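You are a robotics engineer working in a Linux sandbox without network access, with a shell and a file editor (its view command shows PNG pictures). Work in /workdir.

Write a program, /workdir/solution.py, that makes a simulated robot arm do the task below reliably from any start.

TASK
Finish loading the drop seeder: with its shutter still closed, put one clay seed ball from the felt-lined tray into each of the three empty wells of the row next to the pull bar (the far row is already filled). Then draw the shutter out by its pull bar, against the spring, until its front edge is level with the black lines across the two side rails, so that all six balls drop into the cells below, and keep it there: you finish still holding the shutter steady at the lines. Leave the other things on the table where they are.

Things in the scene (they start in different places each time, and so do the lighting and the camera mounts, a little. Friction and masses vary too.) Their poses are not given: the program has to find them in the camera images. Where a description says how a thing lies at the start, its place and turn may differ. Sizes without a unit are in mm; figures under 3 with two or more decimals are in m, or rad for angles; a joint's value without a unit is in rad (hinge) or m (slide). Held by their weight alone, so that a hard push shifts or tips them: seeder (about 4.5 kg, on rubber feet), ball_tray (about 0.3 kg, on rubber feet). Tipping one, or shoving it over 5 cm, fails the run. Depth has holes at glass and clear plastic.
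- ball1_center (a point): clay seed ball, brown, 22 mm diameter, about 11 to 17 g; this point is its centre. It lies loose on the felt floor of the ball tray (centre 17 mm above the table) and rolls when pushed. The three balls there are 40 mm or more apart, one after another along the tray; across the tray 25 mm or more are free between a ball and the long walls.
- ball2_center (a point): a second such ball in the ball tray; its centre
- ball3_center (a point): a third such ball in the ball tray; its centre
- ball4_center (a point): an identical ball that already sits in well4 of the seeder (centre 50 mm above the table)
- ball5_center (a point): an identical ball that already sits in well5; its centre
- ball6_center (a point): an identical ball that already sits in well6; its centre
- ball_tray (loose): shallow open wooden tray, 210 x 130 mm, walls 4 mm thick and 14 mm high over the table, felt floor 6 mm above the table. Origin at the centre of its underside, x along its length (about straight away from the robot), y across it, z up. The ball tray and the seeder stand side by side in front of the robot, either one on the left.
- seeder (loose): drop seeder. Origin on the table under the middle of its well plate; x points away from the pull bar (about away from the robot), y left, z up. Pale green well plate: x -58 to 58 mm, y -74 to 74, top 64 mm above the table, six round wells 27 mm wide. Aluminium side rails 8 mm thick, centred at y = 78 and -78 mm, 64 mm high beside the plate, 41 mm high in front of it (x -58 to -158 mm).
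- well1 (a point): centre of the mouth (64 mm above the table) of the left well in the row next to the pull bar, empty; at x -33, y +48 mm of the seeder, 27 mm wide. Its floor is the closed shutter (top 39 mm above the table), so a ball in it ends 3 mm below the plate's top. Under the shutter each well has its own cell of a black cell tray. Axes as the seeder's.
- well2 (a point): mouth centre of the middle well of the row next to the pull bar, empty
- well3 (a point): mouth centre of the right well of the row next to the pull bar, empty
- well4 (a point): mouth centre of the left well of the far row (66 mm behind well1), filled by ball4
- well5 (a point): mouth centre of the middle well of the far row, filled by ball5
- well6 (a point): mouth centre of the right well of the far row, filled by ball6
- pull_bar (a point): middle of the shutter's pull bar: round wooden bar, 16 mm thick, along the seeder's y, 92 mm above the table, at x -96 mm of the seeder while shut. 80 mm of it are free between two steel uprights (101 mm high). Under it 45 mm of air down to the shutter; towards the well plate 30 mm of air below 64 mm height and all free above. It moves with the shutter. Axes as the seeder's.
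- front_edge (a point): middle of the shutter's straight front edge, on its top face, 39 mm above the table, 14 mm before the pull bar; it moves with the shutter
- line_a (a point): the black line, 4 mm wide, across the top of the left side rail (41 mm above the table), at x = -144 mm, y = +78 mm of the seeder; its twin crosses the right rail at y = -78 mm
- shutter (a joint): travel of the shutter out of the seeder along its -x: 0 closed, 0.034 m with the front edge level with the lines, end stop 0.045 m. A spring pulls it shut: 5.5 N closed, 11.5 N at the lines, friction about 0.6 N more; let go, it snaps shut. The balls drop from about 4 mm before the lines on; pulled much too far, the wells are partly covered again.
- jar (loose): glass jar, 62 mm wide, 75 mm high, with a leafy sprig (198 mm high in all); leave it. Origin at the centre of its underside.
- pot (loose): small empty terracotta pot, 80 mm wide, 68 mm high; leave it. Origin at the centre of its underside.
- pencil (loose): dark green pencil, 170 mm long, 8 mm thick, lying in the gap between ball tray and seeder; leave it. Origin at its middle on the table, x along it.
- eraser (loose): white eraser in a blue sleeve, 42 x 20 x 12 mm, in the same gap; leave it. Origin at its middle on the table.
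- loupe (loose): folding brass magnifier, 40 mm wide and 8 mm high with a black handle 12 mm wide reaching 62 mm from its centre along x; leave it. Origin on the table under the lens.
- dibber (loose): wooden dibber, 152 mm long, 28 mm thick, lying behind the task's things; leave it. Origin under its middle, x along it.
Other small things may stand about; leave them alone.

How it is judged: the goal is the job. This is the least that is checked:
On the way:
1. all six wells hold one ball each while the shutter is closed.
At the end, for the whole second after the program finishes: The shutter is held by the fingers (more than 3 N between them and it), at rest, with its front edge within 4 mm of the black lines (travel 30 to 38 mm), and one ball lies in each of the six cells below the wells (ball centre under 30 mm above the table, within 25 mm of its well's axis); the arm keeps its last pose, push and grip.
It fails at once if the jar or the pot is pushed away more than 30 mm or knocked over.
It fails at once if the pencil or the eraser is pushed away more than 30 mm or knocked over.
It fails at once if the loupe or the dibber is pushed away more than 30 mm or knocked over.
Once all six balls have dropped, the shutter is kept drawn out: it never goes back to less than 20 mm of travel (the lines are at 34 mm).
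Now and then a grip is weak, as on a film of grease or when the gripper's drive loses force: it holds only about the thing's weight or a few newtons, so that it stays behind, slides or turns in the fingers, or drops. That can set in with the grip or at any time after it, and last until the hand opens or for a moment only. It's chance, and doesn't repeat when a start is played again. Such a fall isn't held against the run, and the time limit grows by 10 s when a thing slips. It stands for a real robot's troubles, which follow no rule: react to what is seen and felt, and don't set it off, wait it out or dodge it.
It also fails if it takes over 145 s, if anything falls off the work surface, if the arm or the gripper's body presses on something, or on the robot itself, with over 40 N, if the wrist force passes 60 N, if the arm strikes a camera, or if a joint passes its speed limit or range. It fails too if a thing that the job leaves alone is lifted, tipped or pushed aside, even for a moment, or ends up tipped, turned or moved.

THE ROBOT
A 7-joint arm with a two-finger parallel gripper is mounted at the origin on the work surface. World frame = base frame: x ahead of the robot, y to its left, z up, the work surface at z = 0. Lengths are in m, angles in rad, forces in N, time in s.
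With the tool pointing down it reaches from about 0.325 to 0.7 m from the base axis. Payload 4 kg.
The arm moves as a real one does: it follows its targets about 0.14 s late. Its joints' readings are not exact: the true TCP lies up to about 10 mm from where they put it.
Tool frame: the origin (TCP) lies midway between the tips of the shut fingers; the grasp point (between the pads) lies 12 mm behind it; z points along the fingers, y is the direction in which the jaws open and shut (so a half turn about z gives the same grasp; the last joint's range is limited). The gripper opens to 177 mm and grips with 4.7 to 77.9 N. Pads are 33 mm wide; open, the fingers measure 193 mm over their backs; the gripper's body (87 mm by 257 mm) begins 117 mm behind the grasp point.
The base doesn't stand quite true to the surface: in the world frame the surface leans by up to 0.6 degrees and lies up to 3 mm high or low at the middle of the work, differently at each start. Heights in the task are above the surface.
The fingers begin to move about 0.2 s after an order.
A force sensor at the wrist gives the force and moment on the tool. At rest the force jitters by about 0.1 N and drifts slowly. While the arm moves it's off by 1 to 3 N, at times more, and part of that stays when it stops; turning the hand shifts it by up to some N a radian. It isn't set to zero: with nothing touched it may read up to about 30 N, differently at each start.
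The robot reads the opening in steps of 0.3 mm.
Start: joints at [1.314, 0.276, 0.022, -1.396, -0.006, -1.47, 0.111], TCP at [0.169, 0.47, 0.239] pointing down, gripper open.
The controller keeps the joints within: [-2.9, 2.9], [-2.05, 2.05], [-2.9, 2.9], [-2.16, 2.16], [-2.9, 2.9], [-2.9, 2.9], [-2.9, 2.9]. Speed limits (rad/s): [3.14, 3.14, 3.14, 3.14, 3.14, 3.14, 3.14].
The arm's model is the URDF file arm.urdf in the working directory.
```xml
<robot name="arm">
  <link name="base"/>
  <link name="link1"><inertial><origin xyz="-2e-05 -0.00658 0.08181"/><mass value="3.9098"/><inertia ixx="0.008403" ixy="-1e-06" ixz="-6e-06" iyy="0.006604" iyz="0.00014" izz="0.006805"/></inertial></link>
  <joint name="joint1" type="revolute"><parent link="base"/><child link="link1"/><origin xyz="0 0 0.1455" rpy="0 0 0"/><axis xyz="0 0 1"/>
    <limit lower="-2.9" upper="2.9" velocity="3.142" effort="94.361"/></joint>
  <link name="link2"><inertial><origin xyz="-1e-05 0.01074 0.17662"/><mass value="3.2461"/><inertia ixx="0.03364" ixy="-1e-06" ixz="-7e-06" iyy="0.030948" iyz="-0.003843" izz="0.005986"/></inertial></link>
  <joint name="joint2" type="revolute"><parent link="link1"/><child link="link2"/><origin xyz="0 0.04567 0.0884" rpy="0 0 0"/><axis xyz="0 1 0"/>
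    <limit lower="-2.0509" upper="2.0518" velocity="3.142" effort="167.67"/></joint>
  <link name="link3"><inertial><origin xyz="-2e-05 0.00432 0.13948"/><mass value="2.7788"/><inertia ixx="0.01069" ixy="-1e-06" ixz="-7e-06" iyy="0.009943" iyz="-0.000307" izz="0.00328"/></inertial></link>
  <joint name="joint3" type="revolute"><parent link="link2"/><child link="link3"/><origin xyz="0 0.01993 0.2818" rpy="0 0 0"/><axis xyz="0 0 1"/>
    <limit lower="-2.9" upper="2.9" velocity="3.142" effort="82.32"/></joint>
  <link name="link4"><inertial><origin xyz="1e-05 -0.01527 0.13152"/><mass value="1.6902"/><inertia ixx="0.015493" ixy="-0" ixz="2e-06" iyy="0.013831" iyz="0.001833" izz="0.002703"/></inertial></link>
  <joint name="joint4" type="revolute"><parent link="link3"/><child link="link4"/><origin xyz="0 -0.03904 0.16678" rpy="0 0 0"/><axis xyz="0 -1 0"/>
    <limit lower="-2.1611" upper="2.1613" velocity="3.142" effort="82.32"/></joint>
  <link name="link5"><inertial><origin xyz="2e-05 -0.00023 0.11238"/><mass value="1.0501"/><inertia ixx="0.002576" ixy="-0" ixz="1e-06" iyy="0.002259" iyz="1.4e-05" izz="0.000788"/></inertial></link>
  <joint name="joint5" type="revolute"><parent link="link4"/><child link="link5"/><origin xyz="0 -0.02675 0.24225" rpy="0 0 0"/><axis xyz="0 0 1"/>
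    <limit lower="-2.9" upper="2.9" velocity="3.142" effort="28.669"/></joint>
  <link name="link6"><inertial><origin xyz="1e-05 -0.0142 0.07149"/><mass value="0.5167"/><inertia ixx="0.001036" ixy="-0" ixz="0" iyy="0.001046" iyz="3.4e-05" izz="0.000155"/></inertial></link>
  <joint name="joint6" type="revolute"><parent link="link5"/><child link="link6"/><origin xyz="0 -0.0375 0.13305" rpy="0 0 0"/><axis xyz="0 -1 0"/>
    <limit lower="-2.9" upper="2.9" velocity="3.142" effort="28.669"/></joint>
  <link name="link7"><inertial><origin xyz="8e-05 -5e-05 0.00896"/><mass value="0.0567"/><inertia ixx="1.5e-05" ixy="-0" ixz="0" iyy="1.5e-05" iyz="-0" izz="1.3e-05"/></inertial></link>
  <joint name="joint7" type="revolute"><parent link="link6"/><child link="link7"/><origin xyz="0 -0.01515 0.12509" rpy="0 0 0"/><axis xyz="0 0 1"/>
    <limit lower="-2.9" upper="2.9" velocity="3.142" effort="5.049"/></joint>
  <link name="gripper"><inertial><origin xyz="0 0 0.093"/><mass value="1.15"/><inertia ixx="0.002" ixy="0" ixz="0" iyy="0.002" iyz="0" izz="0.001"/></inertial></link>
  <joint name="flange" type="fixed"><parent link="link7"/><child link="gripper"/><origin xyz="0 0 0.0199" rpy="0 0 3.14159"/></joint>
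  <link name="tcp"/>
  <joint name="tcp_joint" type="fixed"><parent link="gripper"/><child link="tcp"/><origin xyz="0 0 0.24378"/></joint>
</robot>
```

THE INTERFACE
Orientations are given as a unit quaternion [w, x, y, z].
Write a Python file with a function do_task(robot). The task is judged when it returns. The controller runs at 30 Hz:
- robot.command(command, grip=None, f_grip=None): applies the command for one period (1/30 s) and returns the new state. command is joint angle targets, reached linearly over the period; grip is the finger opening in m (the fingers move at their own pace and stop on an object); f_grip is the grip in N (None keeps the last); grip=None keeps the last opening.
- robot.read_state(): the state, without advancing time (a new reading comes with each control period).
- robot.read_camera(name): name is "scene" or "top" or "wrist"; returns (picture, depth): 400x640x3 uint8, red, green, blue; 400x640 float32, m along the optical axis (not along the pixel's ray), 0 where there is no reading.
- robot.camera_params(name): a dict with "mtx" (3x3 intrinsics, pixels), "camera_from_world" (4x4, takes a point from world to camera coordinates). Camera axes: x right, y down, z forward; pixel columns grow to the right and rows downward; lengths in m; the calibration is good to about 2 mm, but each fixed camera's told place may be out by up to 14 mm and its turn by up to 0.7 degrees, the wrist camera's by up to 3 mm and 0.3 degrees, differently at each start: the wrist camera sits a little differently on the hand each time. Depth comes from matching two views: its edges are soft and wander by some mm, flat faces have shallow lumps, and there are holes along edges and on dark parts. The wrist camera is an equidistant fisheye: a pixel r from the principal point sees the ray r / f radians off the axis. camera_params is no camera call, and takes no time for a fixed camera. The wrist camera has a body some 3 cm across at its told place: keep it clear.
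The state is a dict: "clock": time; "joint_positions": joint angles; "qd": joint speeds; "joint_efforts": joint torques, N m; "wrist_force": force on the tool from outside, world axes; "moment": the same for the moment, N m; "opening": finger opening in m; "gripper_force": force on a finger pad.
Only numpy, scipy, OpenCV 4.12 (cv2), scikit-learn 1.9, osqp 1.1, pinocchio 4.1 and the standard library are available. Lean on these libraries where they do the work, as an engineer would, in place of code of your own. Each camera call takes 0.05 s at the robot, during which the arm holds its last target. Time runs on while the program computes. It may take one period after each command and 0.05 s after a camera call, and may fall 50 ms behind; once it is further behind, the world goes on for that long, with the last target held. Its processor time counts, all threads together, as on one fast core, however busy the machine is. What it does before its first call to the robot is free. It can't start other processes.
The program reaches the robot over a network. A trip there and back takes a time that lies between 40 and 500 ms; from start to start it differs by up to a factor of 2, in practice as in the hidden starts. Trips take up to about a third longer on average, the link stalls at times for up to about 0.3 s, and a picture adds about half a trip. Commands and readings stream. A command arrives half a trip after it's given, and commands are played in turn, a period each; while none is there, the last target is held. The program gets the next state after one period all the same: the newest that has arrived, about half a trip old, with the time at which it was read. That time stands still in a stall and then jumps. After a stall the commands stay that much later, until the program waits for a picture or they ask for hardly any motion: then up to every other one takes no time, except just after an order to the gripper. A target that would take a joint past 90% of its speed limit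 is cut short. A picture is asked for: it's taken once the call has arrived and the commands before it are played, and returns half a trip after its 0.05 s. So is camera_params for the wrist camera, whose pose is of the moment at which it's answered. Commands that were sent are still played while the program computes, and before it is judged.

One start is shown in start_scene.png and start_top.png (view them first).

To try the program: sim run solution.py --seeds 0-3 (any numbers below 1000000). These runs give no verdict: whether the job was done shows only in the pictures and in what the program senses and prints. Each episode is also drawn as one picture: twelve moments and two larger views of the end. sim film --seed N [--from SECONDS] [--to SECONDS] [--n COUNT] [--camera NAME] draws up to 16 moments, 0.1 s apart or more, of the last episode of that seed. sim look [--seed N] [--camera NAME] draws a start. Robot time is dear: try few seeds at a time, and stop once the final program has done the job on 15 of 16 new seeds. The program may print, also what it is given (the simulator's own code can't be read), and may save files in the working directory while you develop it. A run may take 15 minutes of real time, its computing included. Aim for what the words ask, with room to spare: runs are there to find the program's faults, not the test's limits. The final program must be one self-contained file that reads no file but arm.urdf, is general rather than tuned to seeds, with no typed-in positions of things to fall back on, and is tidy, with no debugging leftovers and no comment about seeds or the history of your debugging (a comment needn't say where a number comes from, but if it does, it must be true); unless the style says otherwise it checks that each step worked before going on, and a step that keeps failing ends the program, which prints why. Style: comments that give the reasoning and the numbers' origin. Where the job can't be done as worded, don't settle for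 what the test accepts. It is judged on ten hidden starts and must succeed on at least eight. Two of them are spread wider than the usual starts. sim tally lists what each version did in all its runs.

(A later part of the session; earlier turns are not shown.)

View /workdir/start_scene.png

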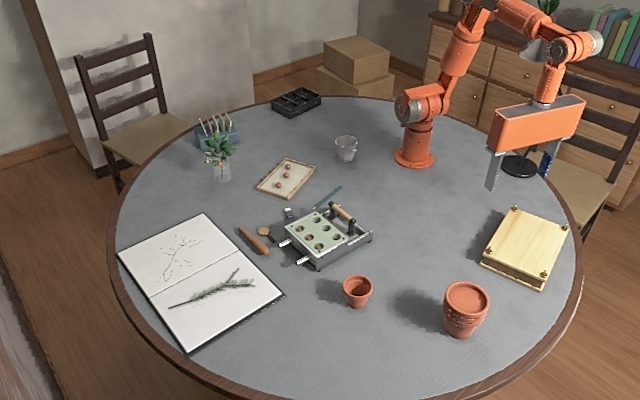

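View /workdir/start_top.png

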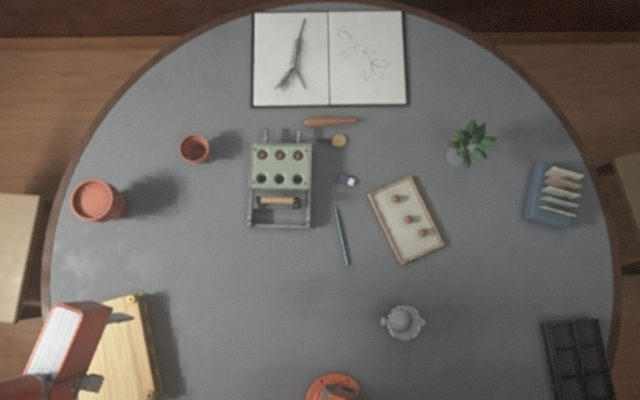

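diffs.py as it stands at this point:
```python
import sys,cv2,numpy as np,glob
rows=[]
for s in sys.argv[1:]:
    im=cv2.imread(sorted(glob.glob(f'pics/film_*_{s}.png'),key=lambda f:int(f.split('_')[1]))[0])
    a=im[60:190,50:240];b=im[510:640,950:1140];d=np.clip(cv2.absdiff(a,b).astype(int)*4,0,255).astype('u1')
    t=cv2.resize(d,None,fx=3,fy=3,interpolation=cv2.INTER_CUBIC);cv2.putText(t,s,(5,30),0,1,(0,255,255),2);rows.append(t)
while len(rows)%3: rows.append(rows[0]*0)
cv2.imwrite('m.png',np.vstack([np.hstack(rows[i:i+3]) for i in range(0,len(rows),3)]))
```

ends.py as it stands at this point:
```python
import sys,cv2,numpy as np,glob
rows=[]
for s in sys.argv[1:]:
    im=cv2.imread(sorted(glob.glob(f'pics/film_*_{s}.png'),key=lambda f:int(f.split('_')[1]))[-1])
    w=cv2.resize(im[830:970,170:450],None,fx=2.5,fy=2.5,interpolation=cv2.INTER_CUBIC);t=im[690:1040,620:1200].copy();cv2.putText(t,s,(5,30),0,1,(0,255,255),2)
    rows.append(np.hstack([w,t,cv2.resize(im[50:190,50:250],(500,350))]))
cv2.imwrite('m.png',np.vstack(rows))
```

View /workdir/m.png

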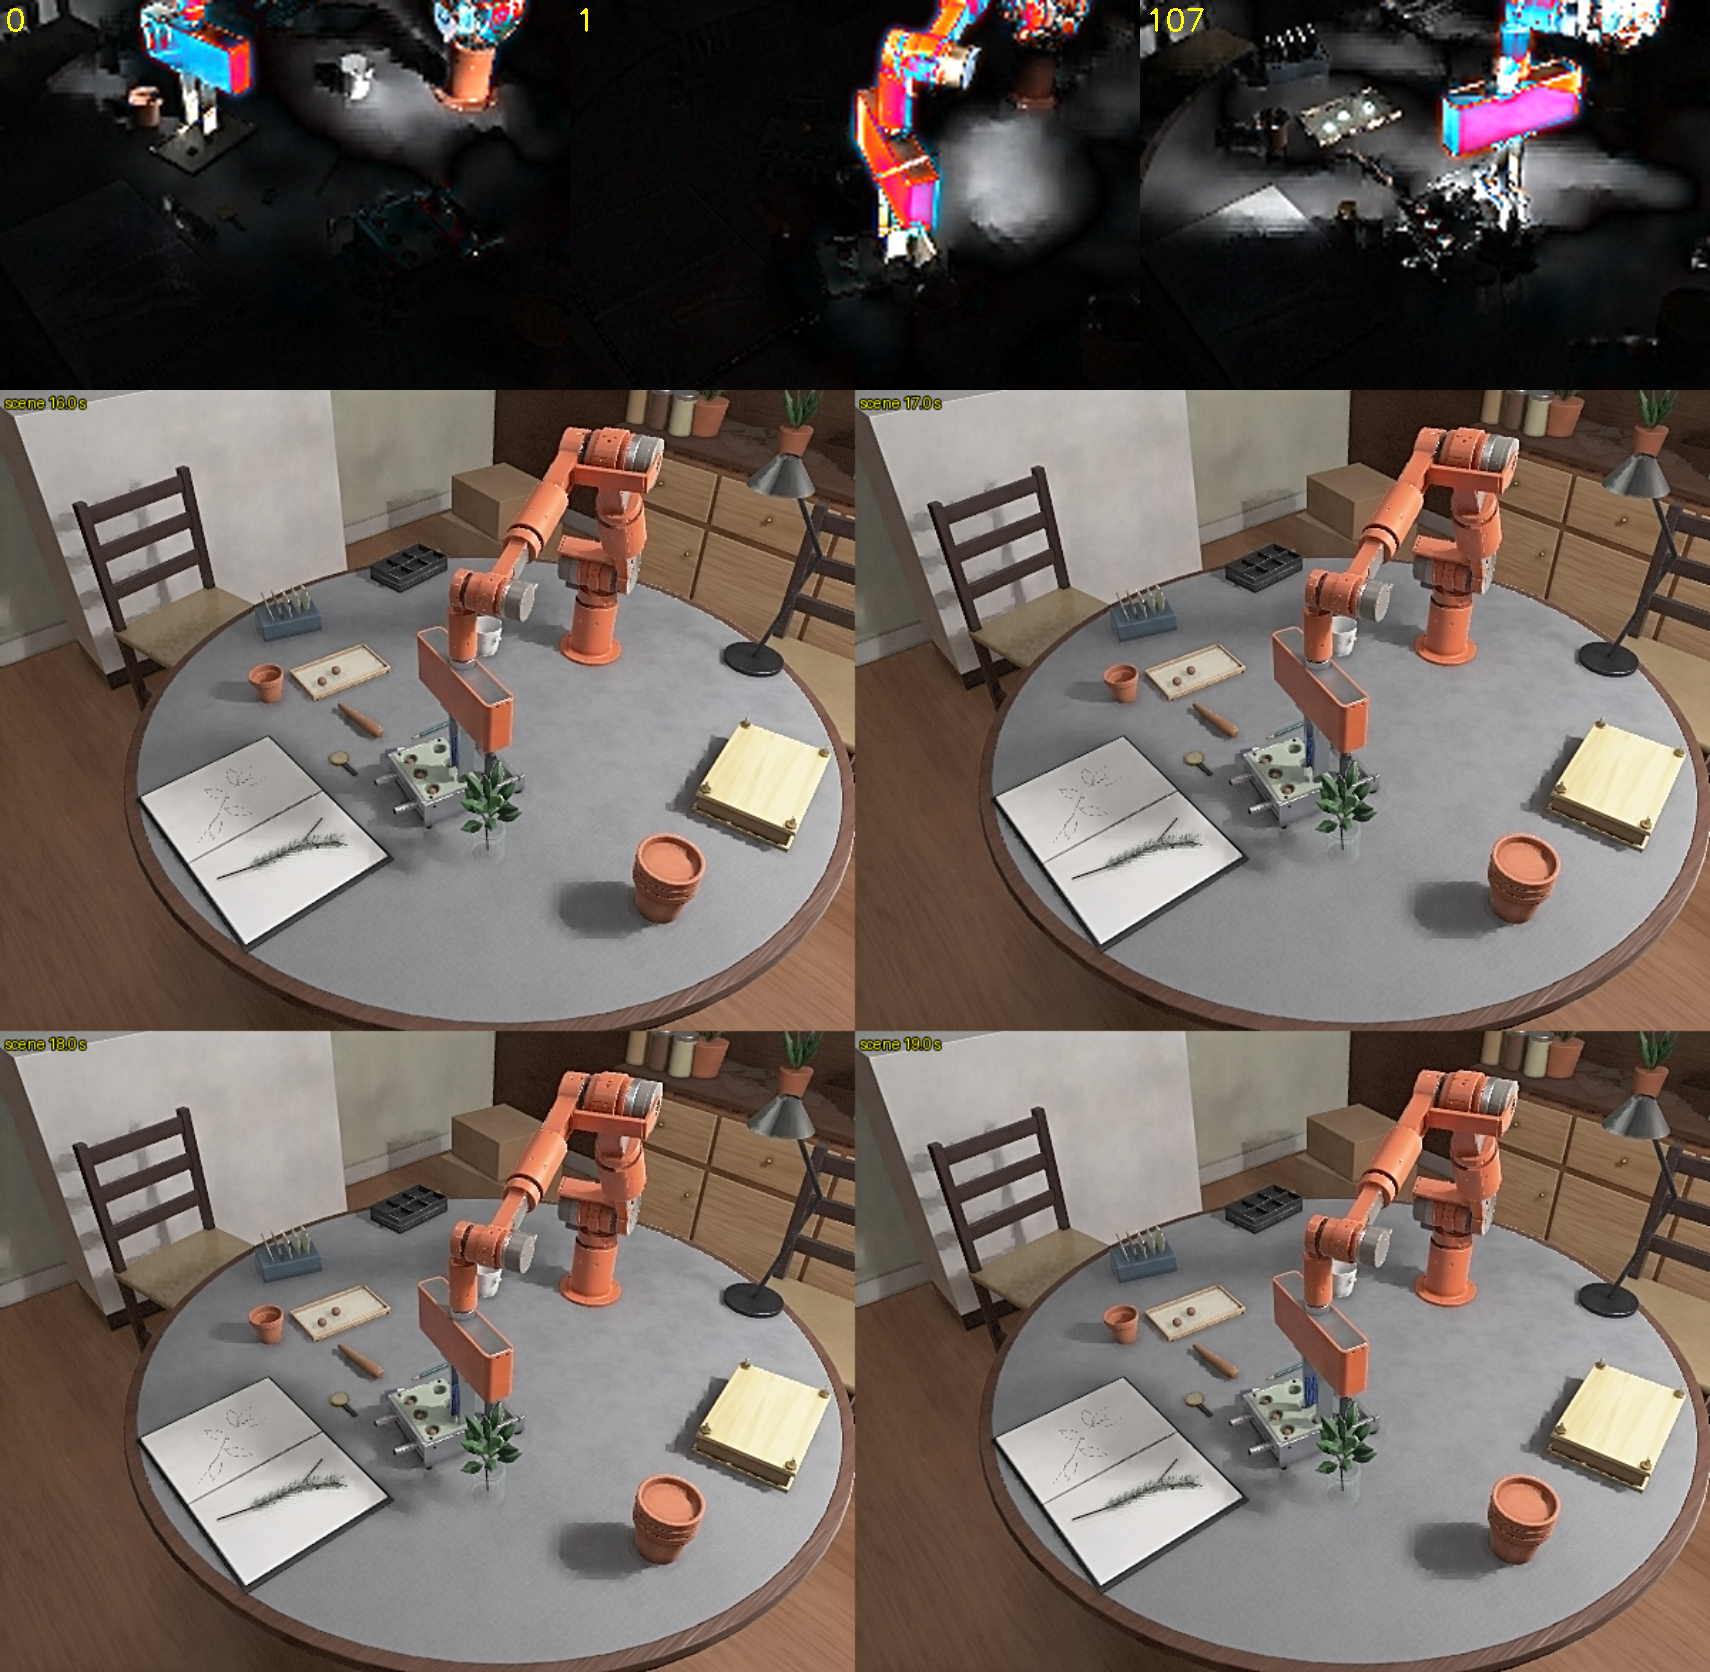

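```bash
cd /workdir; sim run solution.py --seeds 110-115 | grep -v 'gripped 20.9 mm with 15.0'; python3 diffs.py 110 111 112 113 114 115; cp m.png m0.png; python3 ends.py 110 111 112 113 114 115
```

View /workdir/m.png

View /workdir/m0.png

```text
seed 110: ran (56.28 s, 2.54 s of it while the program computed)
  peaks (forces smoothed over 0.04 s; joint_speed as a share of its limit): {'wrist_N': 12.23, 'joint_speed': 0.53}
  printed:
      18.6 s  wells: empty empty ball ball ball ball
      32.2 s  wells: empty ball ball ball ball ball
      45.8 s  wells: ball ball ball ball ball ball
      50.9 s  gripped 15.4 mm with 45.0 N
      53.4 s  shutter at 32.5 mm, 0 balls left in the wells
      54.6 s  shutter at 33.8 mm, 0 balls left in the wells
      54.6 s  all six balls have dropped; holding the shutter at the lines
seed 111: ran (54.59 s, 2.22 s of it while the program computed)
  peaks (forces smoothed over 0.04 s; joint_speed as a share of its limit): {'wrist_N': 12.24, 'joint_speed': 0.53}
  printed:
      18.3 s  wells: ball empty empty ball ball ball
      32.2 s  wells: ball ball empty ball ball ball
      45.2 s  wells: ball ball ball ball ball ball
      50.4 s  gripped 15.4 mm with 45.0 N
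      52.9 s  shutter at 33.7 mm, 0 balls left in the wells
      52.9 s  all six balls have dropped; holding the shutter at the lines
seed 112: ran (66.72 s, 2.05 s of it while the program computed)
  peaks (forces smoothed over 0.04 s; joint_speed as a share of its limit): {'wrist_N': 13.92, 'joint_speed': 0.53}
  printed:
      22.4 s  wells: ball empty empty ball ball ball
      38.8 s  wells: ball ball empty ball ball ball
      55.5 s  wells: ball ball ball ball ball ball
      60.7 s  gripped 15.4 mm with 45.0 N
      63.5 s  shutter at 30.6 mm, 0 balls left in the wells
      64.9 s  shutter at 33.4 mm, 0 balls left in the wells
      64.9 s  all six balls have dropped; holding the shutter at the lines
seed 113: ran (57.72 s, 2.39 s of it while the program computed)
  peaks (forces smoothed over 0.04 s; joint_speed as a share of its limit): {'wrist_N': 12.87, 'joint_speed': 0.53}
  printed:
      11.1 s  gripped 20.9 mm with 11.2 N
      19.5 s  wells: ball empty empty ball ball ball
      32.9 s  wells: ball ball empty ball ball ball
      47.0 s  wells: ball ball ball ball ball ball
      52.1 s  gripped 15.4 mm with 45.0 N
      54.7 s  shutter at 32.7 mm, 0 balls left in the wells
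      56.0 s  shutter at 33.9 mm, 0 balls left in the wells
      56.0 s  all six balls have dropped; holding the shutter at the lines
seed 114: ran (53.94 s, 2.32 s of it while the program computed)
  peaks (forces smoothed over 0.04 s; joint_speed as a share of its limit): {'wrist_N': 12.41, 'joint_speed': 0.53}
  printed:
      18.2 s  wells: empty empty ball ball ball ball
      31.6 s  wells: empty ball ball ball ball ball
      44.3 s  wells: ball ball ball ball ball ball
      49.5 s  gripped 15.4 mm with 45.0 N
      52.2 s  shutter at 33.6 mm, 0 balls left in the wells
      52.2 s  all six balls have dropped; holding the shutter at the lines
seed 115: ran (54.18 s, 2.08 s of it while the program computed)
  peaks (forces smoothed over 0.04 s; joint_speed as a share of its limit): {'wrist_N': 14.42, 'joint_speed': 0.56}
  printed:
      18.2 s  wells: empty empty ball ball ball ball
      31.4 s  wells: empty ball ball ball ball ball
      44.1 s  wells: ball ball ball ball ball ball
      49.0 s  gripped 15.4 mm with 45.0 N
      51.4 s  shutter at 32.2 mm, 0 balls left in the wells
      52.6 s  shutter at 33.9 mm, 0 balls left in the wells
      52.6 s  all six balls have dropped; holding the shutter at the lines
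seed 110 drawn, picture: /workdir/pics/film_29_110.png
seed 111 drawn, picture: /workdir/pics/film_29_111.png
seed 112 drawn, picture: /workdir/pics/film_29_112.png
seed 113 drawn, picture: /workdir/pics/film_29_113.png
seed 114 drawn, picture: /workdir/pics/film_29_114.png
seed 115 drawn, picture: /workdir/pics/film_29_115.png
6 run
```

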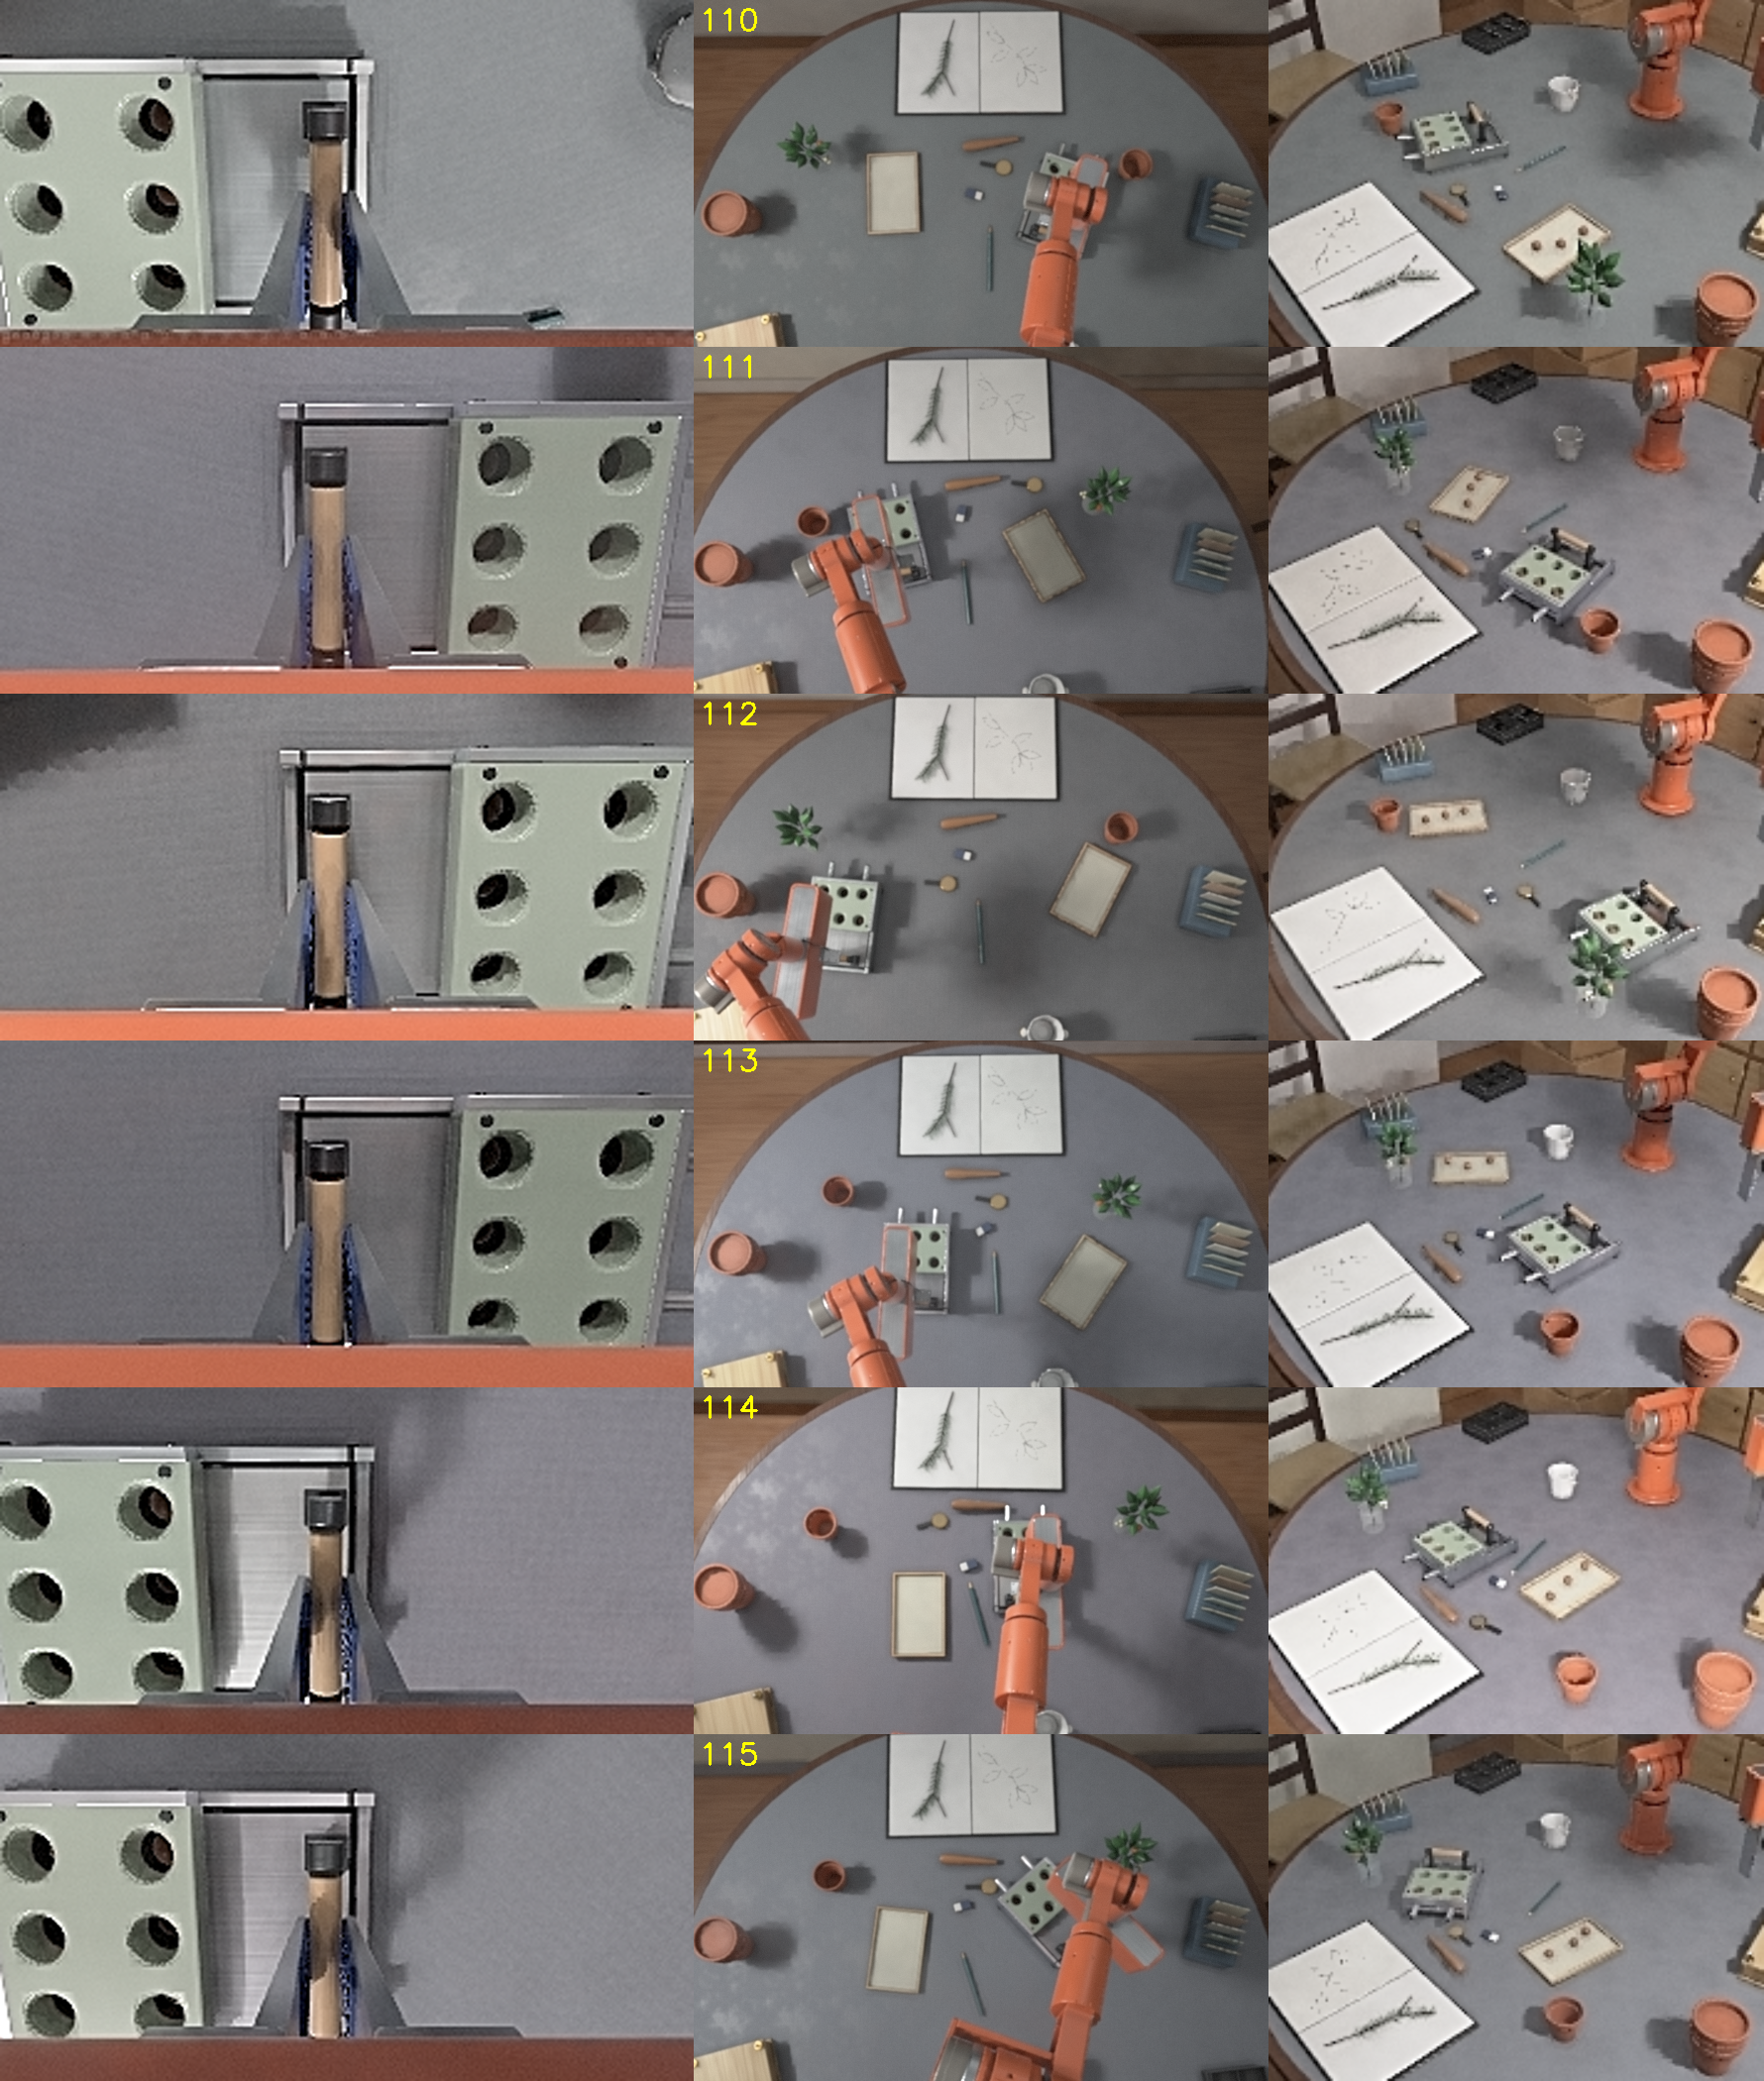

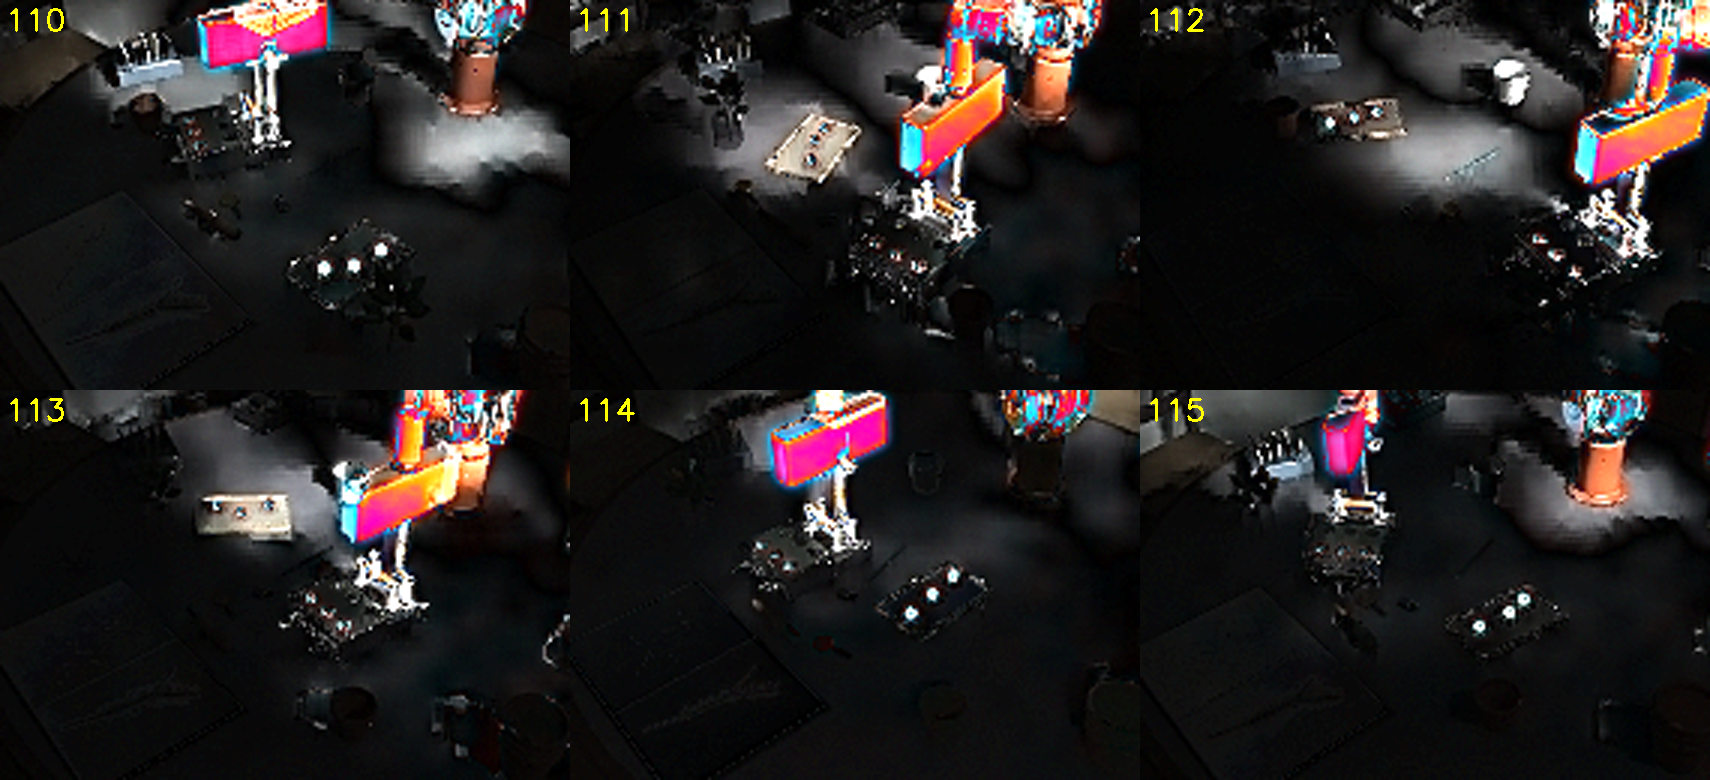

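```bash
cd /workdir; rm -rf an*.py ed*.py exp*.py probe*.py rec.py off.py ends.py diffs.py plan.txt m*.png data __pycache__; ls; grep -niE 'seed[^e]|debug|todo|pickle|open\(.[^0-9sB]' solution.py; wc -l solution.py; sim tally
```

```text
arm.urdf
pics
solution.py
start_scene.png
start_top.png
557:    def open(self, opening):
783:        self.arm.open(opening)
792:        self.arm.open(opening)
832:        self.arm.open(BALL_OPENING)
844:                self.arm.open(BAR_OPENING)
892 solution.py
version 1, probe0.py: 4 runs, on seeds 0-3; peak wrist force 0 N, highest fall 0 mm, largest shift of a thing to be left alone 0 mm
version 2, probe1.py: 2 runs, on seeds 0-1; peak wrist force 2 N, highest fall 0 mm, largest shift of a thing to be left alone 0 mm
version 3, rec.py: 2 runs, on seeds 0-1; peak wrist force 15 N, highest fall 18 mm, largest shift of a thing to be left alone 0 mm
version 4, exp1.py: 1 runs, on seeds 2; peak wrist force 14 N, highest fall 10 mm, largest shift of a thing to be left alone 0 mm
version 5, exp2.py: 2 runs, on seeds 3-4; peak wrist force 3 N, highest fall 71 mm, largest shift of a thing to be left alone 1 mm
version 6, exp3.py: 1 runs, on seeds 5; peak wrist force 12 N, highest fall 45 mm, largest shift of a thing to be left alone 0 mm
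version 7, exp4.py: 1 runs, on seeds 6; peak wrist force 4 N, highest fall 10 mm, largest shift of a thing to be left alone 0 mm
version 8, solution.py as it stands: 16 runs, on seeds 100-115; peak wrist force 15 N, highest fall 17 mm, largest shift of a thing to be left alone 4 mm
```

```bash
cd /workdir; for s in $(seq 100 115); do sim film --seed $s --from 0 --to 52 --n 4 --camera top; done; python3 -c "
import cv2,glob
print(cv2.imread(sorted(glob.glob('pics/part_*_100.png'))[-1]).shape)"
```

```text
picture: /workdir/pics/part_1_100.png
picture: /workdir/pics/part_2_101.png
picture: /workdir/pics/part_3_102.png
picture: /workdir/pics/part_4_103.png
picture: /workdir/pics/part_5_104.png
picture: /workdir/pics/part_6_105.png
picture: /workdir/pics/part_7_106.png
picture: /workdir/pics/part_8_107.png
picture: /workdir/pics/part_9_108.png
picture: /workdir/pics/part_10_109.png
picture: /workdir/pics/part_11_110.png
picture: /workdir/pics/part_12_111.png
picture: /workdir/pics/part_13_112.png
picture: /workdir/pics/part_14_113.png
picture: /workdir/pics/part_15_114.png
picture: /workdir/pics/part_16_115.png
(900, 1200, 3)
```

```bash
cd /workdir; cat > /tmp/d.py <<'E'
import cv2,glob,numpy as np
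T=[]
for s in range(100,116):
    im=cv2.imread(sorted(glob.glob(f'pics/part_*_{s}.png'),key=lambda f:int(f.split('_')[1]))[-1])
    def hp(x):
        g=np.log(cv2.GaussianBlur(cv2.cvtColor(x,cv2.COLOR_BGR2GRAY).astype('f4'),(0,0),.7)+10);return g-cv2.GaussianBlur(g,(0,0),4)
    a=hp(im[:450,:600]);b=hp(im[450:,600:])
    t=np.clip(128+(a-b)*500,0,255).astype('u1')[90:330,70:540].copy();cv2.putText(t,str(s),(5,25),0,.8,255,2);T.append(t)
cv2.imwrite('/tmp/m.png',np.vstack([np.hstack(T[i:i+4]) for i in range(0,16,4)]))
E
python3 /tmp/d.py
```

View /tmp/m.png

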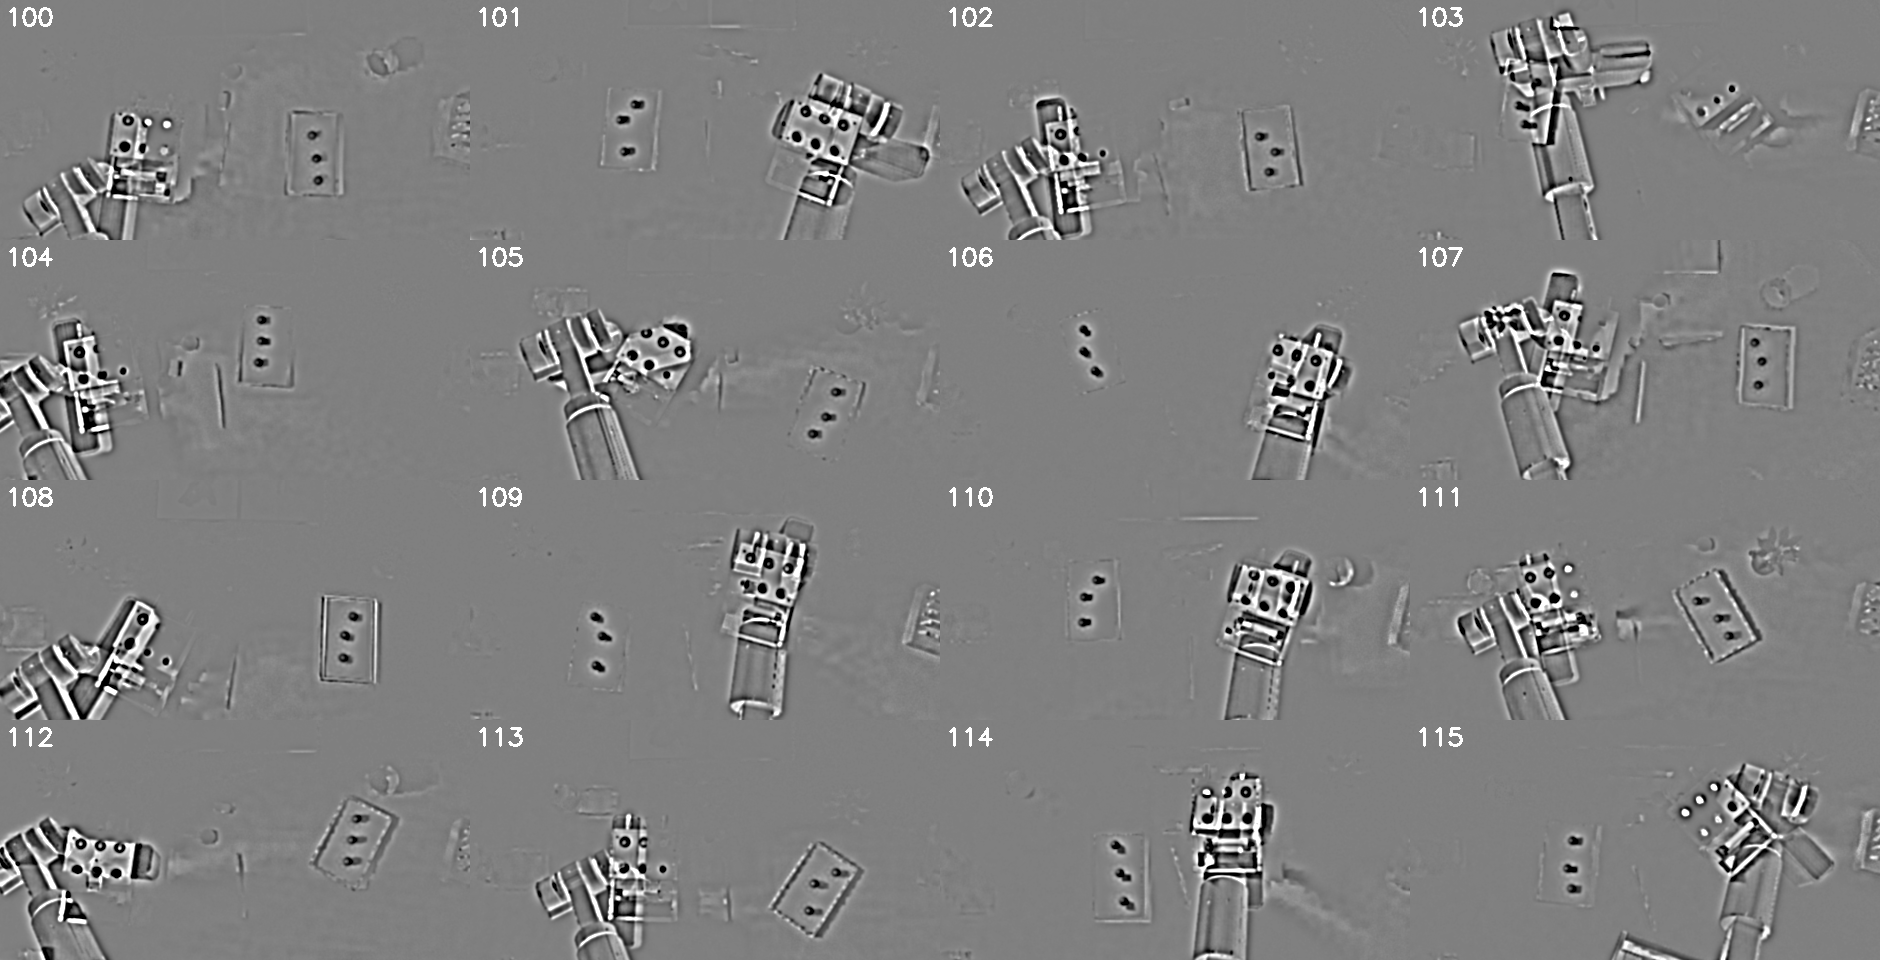

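```bash
cd /workdir; for s in 107 115 111 103; do sim film --seed $s --from 0 --to 54 --n 4 --camera scene; done; cat > /tmp/d.py <<'E'
import cv2,glob,numpy as np
T=[]
for s in (107,115,111,103):
    im=cv2.imread(sorted(glob.glob(f'pics/part_*_{s}.png'),key=lambda f:int(f.split('_')[1]))[-1])
    def hp(x):
        g=np.log(cv2.GaussianBlur(cv2.cvtColor(x,cv2.COLOR_BGR2GRAY).astype('f4'),(0,0),.7)+10);return g-cv2.GaussianBlur(g,(0,0),4)
    a=hp(im[:450,:600]);b=hp(im[450:,600:])
    t=cv2.cvtColor(np.clip(128+(a-b)*500,0,255).astype('u1'),cv2.COLOR_GRAY2BGR)
    T.append(cv2.resize(np.hstack([x[120:360,130:450] for x in (im[:450,:600],im[450:,600:],t)]),None,fx=1.8,fy=1.8))
cv2.imwrite('/tmp/m.png',np.vstack(T))
E
python3 /tmp/d.py
```

View /tmp/m.png

```text
picture: /workdir/pics/part_17_107.png
picture: /workdir/pics/part_18_115.png
picture: /workdir/pics/part_19_111.png
picture: /workdir/pics/part_20_103.png
```

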